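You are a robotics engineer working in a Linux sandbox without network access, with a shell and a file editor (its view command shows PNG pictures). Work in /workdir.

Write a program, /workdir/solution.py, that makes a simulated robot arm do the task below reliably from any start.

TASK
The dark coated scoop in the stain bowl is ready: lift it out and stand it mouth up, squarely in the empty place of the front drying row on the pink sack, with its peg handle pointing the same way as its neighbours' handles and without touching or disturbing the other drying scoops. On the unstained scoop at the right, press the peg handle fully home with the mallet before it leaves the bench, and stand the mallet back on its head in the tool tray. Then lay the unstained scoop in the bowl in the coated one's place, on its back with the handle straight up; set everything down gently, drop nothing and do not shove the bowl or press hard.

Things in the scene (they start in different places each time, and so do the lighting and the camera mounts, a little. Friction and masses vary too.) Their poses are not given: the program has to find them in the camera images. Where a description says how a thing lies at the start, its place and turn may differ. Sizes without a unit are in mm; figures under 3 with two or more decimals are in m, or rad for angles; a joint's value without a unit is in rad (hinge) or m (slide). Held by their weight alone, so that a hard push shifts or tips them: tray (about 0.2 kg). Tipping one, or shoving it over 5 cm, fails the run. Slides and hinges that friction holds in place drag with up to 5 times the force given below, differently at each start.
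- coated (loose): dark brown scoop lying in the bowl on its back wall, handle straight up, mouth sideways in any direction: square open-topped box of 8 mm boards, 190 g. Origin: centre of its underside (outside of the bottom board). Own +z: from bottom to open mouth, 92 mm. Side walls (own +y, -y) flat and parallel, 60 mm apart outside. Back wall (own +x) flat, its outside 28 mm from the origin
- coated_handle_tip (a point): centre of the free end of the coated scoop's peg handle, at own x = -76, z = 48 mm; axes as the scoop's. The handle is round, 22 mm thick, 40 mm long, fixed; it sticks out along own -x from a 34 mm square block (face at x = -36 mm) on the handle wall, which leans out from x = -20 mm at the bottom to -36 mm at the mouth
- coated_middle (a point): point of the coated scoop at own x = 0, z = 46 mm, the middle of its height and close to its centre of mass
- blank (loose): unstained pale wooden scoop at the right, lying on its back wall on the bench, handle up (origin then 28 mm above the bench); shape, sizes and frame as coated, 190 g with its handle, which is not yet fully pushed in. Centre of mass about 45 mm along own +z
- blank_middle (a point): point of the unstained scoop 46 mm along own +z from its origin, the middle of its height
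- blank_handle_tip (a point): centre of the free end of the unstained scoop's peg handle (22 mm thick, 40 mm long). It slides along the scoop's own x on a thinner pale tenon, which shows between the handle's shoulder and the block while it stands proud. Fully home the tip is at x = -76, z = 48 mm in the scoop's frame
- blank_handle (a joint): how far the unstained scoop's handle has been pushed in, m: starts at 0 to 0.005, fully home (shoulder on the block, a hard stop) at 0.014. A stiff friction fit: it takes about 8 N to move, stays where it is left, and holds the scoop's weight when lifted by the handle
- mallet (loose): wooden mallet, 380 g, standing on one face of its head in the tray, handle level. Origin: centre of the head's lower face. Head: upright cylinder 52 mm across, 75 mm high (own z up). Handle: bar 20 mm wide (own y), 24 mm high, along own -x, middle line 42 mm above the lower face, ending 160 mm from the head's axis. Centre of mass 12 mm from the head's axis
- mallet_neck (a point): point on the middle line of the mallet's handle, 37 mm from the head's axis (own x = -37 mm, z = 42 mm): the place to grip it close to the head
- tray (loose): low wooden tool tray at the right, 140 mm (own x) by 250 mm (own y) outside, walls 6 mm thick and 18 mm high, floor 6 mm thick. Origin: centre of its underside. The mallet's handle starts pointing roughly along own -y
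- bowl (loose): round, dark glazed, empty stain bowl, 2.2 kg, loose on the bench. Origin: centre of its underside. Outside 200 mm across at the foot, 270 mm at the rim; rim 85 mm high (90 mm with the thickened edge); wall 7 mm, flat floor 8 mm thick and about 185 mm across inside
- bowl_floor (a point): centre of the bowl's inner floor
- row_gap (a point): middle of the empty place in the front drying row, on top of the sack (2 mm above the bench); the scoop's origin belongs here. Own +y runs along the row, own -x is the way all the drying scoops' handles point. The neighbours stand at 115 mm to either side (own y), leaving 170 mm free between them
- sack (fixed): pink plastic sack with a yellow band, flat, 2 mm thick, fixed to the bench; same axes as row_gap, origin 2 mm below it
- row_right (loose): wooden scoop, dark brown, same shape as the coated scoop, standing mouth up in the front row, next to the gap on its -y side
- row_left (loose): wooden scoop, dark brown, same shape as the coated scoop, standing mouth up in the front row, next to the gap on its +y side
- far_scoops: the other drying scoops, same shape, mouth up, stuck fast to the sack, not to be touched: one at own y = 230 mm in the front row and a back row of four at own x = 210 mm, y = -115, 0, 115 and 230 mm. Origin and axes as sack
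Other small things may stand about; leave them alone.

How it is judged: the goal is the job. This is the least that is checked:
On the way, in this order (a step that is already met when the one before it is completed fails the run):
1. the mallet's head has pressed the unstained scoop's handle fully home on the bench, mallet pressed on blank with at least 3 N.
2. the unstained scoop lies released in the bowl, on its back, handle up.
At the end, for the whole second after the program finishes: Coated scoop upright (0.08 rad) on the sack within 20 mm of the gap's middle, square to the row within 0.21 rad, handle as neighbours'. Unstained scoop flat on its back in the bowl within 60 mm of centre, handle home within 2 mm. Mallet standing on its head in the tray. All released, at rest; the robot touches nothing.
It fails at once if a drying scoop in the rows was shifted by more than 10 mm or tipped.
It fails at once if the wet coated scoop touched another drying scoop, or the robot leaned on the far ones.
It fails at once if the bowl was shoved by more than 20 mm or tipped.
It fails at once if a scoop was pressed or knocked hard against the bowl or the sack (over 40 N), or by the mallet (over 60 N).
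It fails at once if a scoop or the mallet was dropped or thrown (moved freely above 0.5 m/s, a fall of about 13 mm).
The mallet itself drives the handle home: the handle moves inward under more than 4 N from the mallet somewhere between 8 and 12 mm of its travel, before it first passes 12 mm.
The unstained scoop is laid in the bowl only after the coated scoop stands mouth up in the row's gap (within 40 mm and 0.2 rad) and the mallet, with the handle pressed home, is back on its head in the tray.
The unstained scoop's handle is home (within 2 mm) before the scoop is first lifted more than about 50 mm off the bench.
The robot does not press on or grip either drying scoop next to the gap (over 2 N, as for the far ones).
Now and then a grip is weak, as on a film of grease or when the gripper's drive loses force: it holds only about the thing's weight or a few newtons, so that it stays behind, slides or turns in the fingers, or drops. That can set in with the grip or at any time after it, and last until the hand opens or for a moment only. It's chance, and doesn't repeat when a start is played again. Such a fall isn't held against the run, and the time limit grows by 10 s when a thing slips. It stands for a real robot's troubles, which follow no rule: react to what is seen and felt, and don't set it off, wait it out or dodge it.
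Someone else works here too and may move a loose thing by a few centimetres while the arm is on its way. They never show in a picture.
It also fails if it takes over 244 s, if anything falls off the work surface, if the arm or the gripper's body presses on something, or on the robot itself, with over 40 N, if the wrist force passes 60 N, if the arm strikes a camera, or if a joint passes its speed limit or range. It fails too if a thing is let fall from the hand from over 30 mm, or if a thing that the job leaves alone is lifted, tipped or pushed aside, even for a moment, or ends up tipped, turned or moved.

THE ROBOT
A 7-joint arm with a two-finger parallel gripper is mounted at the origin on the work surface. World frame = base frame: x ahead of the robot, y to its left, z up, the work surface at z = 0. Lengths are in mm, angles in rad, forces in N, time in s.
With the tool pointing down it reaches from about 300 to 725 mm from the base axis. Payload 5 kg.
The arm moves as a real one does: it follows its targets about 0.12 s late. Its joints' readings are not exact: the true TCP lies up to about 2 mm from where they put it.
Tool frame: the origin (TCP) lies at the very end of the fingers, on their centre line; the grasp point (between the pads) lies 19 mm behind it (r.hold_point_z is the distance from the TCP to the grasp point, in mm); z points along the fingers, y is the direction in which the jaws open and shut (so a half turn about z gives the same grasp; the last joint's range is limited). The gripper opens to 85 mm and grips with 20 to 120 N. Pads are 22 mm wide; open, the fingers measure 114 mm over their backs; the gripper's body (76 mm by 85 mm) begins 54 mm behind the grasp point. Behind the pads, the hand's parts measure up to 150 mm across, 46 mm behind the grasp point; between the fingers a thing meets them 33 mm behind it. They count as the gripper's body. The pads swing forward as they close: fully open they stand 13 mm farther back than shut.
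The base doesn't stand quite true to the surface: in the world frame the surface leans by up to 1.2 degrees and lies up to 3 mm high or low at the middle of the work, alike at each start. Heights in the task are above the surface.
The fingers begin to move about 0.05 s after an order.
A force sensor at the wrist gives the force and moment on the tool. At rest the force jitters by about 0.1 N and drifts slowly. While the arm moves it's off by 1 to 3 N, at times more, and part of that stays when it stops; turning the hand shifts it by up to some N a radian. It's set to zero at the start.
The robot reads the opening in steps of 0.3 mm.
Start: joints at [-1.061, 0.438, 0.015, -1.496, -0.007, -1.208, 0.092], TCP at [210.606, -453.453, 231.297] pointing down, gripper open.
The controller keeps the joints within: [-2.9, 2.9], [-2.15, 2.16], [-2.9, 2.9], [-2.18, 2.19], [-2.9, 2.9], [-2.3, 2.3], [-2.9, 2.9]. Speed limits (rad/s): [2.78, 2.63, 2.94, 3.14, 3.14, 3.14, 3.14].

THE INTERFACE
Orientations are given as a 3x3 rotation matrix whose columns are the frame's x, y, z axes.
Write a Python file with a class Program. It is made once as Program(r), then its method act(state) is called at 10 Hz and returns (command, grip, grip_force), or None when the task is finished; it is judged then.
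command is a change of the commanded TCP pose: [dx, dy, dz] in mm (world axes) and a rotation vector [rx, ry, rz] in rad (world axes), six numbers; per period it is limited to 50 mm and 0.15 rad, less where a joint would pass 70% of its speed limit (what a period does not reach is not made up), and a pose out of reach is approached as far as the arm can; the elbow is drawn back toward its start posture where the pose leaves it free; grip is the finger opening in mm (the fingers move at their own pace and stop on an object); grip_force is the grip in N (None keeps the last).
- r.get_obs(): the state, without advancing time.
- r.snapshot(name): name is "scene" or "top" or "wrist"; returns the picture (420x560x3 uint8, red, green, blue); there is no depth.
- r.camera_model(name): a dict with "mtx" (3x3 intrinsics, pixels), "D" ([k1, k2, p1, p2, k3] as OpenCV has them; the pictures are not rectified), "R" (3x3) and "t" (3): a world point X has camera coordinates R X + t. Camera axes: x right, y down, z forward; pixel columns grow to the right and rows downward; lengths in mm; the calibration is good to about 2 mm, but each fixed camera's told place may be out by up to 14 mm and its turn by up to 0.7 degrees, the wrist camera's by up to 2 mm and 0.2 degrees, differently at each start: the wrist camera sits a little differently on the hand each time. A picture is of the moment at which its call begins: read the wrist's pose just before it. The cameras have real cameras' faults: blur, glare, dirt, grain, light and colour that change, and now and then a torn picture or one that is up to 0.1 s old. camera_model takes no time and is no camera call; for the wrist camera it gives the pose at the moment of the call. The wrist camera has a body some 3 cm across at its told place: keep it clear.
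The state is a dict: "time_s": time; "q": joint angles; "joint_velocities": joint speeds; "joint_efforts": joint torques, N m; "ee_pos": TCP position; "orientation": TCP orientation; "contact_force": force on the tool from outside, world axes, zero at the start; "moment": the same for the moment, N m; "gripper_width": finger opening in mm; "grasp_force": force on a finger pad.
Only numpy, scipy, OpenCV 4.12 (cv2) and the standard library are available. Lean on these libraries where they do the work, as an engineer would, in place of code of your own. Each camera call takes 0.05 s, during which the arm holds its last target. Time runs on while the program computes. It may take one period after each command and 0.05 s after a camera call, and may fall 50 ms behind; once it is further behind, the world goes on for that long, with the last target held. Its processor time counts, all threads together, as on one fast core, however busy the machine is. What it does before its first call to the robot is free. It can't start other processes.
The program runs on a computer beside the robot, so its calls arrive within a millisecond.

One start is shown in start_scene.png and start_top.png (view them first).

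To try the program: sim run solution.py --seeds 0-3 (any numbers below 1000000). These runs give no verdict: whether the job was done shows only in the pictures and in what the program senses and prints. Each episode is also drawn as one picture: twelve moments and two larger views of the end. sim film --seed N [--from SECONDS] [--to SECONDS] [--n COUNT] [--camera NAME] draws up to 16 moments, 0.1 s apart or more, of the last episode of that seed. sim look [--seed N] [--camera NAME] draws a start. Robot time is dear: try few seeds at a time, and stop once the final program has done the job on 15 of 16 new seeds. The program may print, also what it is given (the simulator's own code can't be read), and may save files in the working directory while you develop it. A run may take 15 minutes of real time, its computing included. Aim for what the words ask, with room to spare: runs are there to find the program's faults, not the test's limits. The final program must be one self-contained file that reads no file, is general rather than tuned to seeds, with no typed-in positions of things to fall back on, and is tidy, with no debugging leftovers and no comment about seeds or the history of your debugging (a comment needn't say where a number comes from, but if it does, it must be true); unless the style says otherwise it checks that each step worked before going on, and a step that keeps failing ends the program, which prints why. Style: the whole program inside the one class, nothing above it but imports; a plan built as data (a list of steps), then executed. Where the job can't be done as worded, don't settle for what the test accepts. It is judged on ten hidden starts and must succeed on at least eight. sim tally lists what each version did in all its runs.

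View /workdir/start_scene.png

View /workdir/start_top.png

```bash
cd /workdir; ls -la; sim --help; sim run --help; sim look --help; sim film --help; nproc; python3 -V
```

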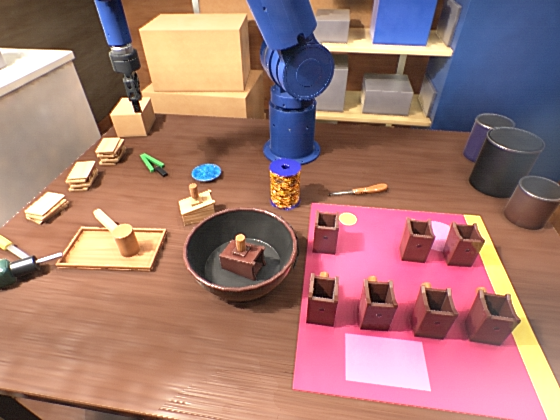

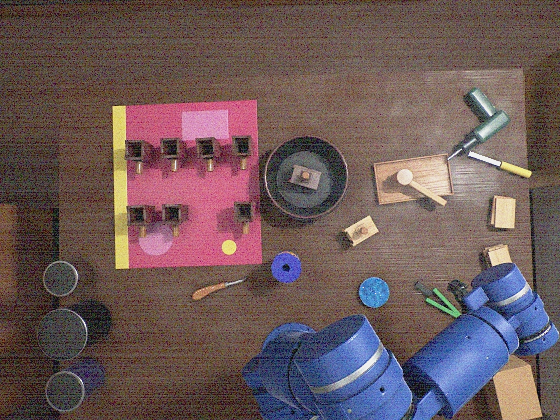

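```text
total 904
drwxr-xr-x  3 agent agent   4096 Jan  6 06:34 .
drwxr-xr-x 23 root  root    4096 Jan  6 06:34 ..
drwxr-xr-x  2 agent agent   4096 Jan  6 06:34 pics
-rw-r--r--  1 agent agent 332705 Jan  1  1970 start_scene.png
-rw-r--r--  1 agent agent 575856 Jan  1  1970 start_top.png
usage: sim [-h] {run,look,film,tally} ...

positional arguments:
  {run,look,film,tally}

options:
  -h, --help            show this help message and exit
usage: sim run [-h] [--seeds SEEDS] [--film] program

positional arguments:
  program

options:
  -h, --help     show this help message and exit
  --seeds SEEDS
  --film
usage: sim look [-h] [--seed SEED] [--camera CAMERA]

options:
  -h, --help       show this help message and exit
  --seed SEED
  --camera CAMERA
usage: sim film [-h] [--seed SEED] [--from START] [--to STOP] [--n N]
                [--camera CAMERA]

options:
  -h, --help       show this help message and exit
  --seed SEED
  --from START
  --to STOP
  --n N
  --camera CAMERA
4
Python 3.13.15
```

```bash
cd /workdir; for s in 1 2 3; do sim look --seed $s --camera top; sim look --seed $s --camera scene; done; sim look --seed 1 --camera wrist; sim look --seed 1; ls pics; sim tally; python3 -c "import cv2,scipy,numpy;print(cv2.__version__,scipy.__version__,numpy.__version__)"; pip list 2>/dev/null
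```

```text
picture: /workdir/pics/look_1.png
picture: /workdir/pics/look_2.png
picture: /workdir/pics/look_3.png
picture: /workdir/pics/look_4.png
picture: /workdir/pics/look_5.png
picture: /workdir/pics/look_6.png
picture: /workdir/pics/look_7.png
picture: /workdir/pics/look_8.png
look_1.png
look_2.png
look_3.png
look_4.png
look_5.png
look_6.png
look_7.png
look_8.png
no runs yet
4.12.0 1.16.1 2.3.5
```

```bash
cd /workdir; python3 -c "
import cv2,numpy as np
im=[cv2.imread(f'pics/look_{i}.png') for i in range(1,9)]
print([i.shape for i in im])
im=[cv2.resize(i,(560,420)) for i in im]
cv2.imwrite('m.png',np.vstack([np.hstack(im[0:6:2]),np.hstack(im[1:6:2]),np.hstack([im[6],im[7],im[7]*0])]))"
```

View /workdir/m.png

```text
[(420, 560, 3), (420, 560, 3), (420, 560, 3), (420, 560, 3), (420, 560, 3), (420, 560, 3), (420, 560, 3), (420, 560, 3)]
```

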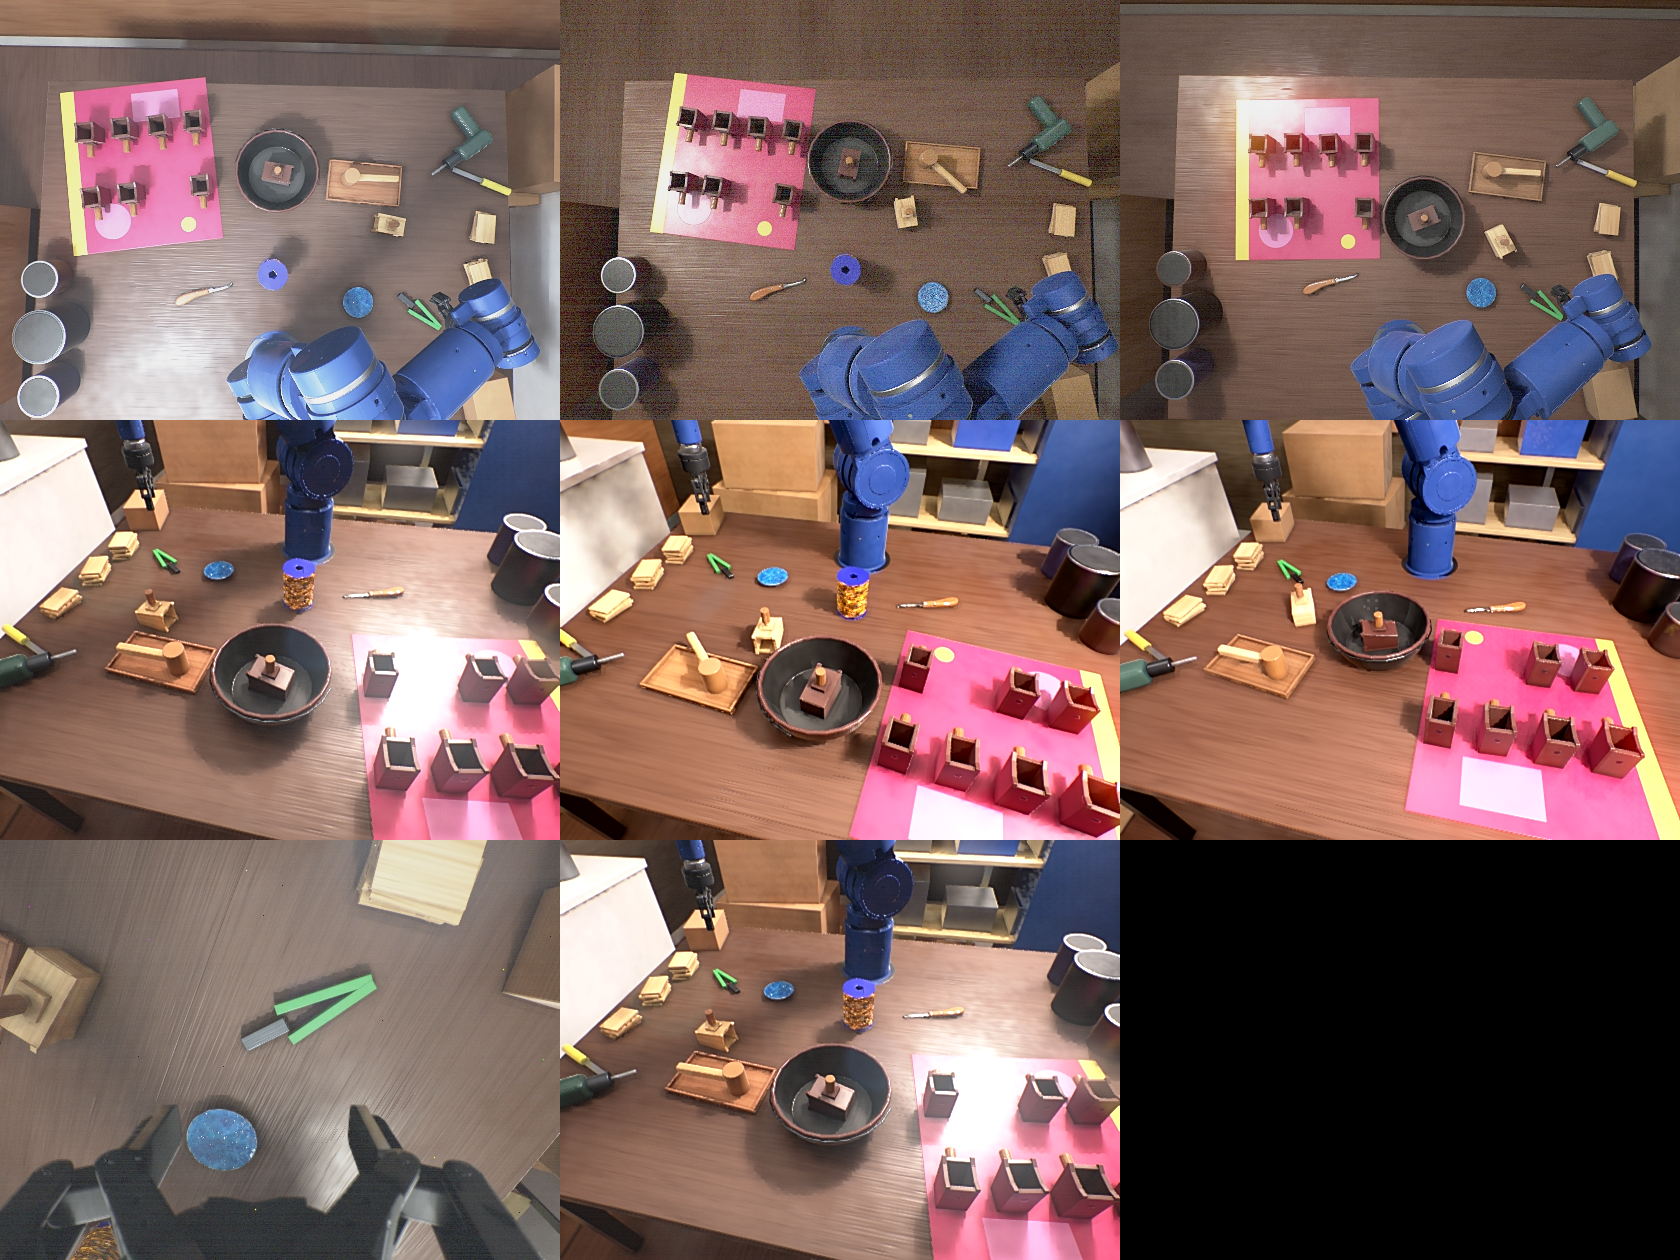

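```bash
cd /workdir; mkdir -p data; cat > probe0.py <<'E'
import numpy as np
class Program:
    def __init__(s,r):
        np.set_printoptions(precision=4,suppress=True)
        o=r.get_obs(); print(o, r.hold_point_z, [a for a in dir(r) if a[0]!='_'])
        for n in ('top','scene','wrist'):
            m=r.camera_model(n); print(n,m); R=np.array(m['R']); c=-R.T@np.array(m['t']); print('C',c)
        T=np.array(o['orientation']); print('in tool',T.T@(c-o['ee_pos']),T.T@R.T)
    def act(s,st): return None
E
sim run probe0.py --seeds 0
```

```text
seed 0: ran (1.3 s)
  peaks (forces smoothed over 0.04 s; joint_speed as a share of its limit): {'wrist_N': 0.02, 'joint_speed': 0.0}
  printed:
    {'time_s': 0.0, 'q': array([-1.0607,  0.4381,  0.0151, -1.4968, -0.0067, -1.208 ,  0.0917]), 'joint_velocities': array([-0.0036, -0.0015, -0.0029, -0.0001,  0.0016,  0.0055,  0.0007]), 'joint_efforts': array([  0.6395, -51.847 ,  -2.9971,  26.1428,  -1.0565,   0.0001,
             0.0274]), 'ee_pos': array([ 210.4838, -453.1155,  230.7804]), 'orientation': array([[ 0.4213, -0.9069, -0.0006],
           [-0.9069, -0.4213,  0.0012],
           [-0.0013, -0.    , -1.    ]]), 'contact_force': array([0., 0., 0.]), 'moment': array([-0.0028, -0.0018, -0.0042]), 'grasp_force': 0.0, 'gripper_width': 85.32000000000001} 18.700000000000003 ['IKError', 'camera_model', 'get_obs', 'hold_point_z', 'snapshot']
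    top {'mtx': array([[405.7433,   0.    , 281.18  ],
           [  0.    , 405.8892, 209.5817],
           [  0.    ,   0.    ,   1.    ]]), 'D': array([ 0.0087, -0.0566, -0.0003,  0.0001,  0.0376]), 'R': array([[ 0.0054, -1.    ,  0.0013],
           [-0.9986, -0.0055, -0.0519],
           [ 0.0519, -0.001 , -0.9987]]), 't': array([   3.2544,  508.9983, 1374.5689])}
    C [ 437.0072    7.4515 1399.1063]
    scene {'mtx': array([[343.5075,   0.    , 278.0038],
           [  0.    , 343.0263, 209.6662],
           [  0.    ,   0.    ,   1.    ]]), 'D': array([-0.0553,  0.0612, -0.0003,  0.0012, -0.0208]), 'R': array([[-0.1719,  0.985 ,  0.0125],
           [ 0.6622,  0.1249, -0.7389],
           [-0.7294, -0.1187, -0.6737]]), 't': array([  82.1374, -252.8998, 1297.7329])}
    C [1128.115   104.7088  686.4461]
    wrist {'mtx': array([[292.0167,   0.    , 279.5   ],
           [  0.    , 296.1583, 209.5   ],
           [  0.    ,   0.    ,   1.    ]]), 'D': array([-0.0428, -0.001 ,  0.    ,  0.    ,  0.    ]), 'R': array([[-0.9075, -0.4201,  0.0004],
           [-0.4   ,  0.8644,  0.3046],
           [-0.1284,  0.2762, -0.9525]]), 't': array([ -7.3468, 435.1842, 531.1418])}
    C [ 235.5971 -525.9808  373.3485]
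    in tool [  76.4752    7.9226 -142.6691] [[-0.0013 -0.9529 -0.3033]
     [ 1.     -0.0014  0.    ]
     [-0.0004 -0.3033  0.9529]]
1 run
```

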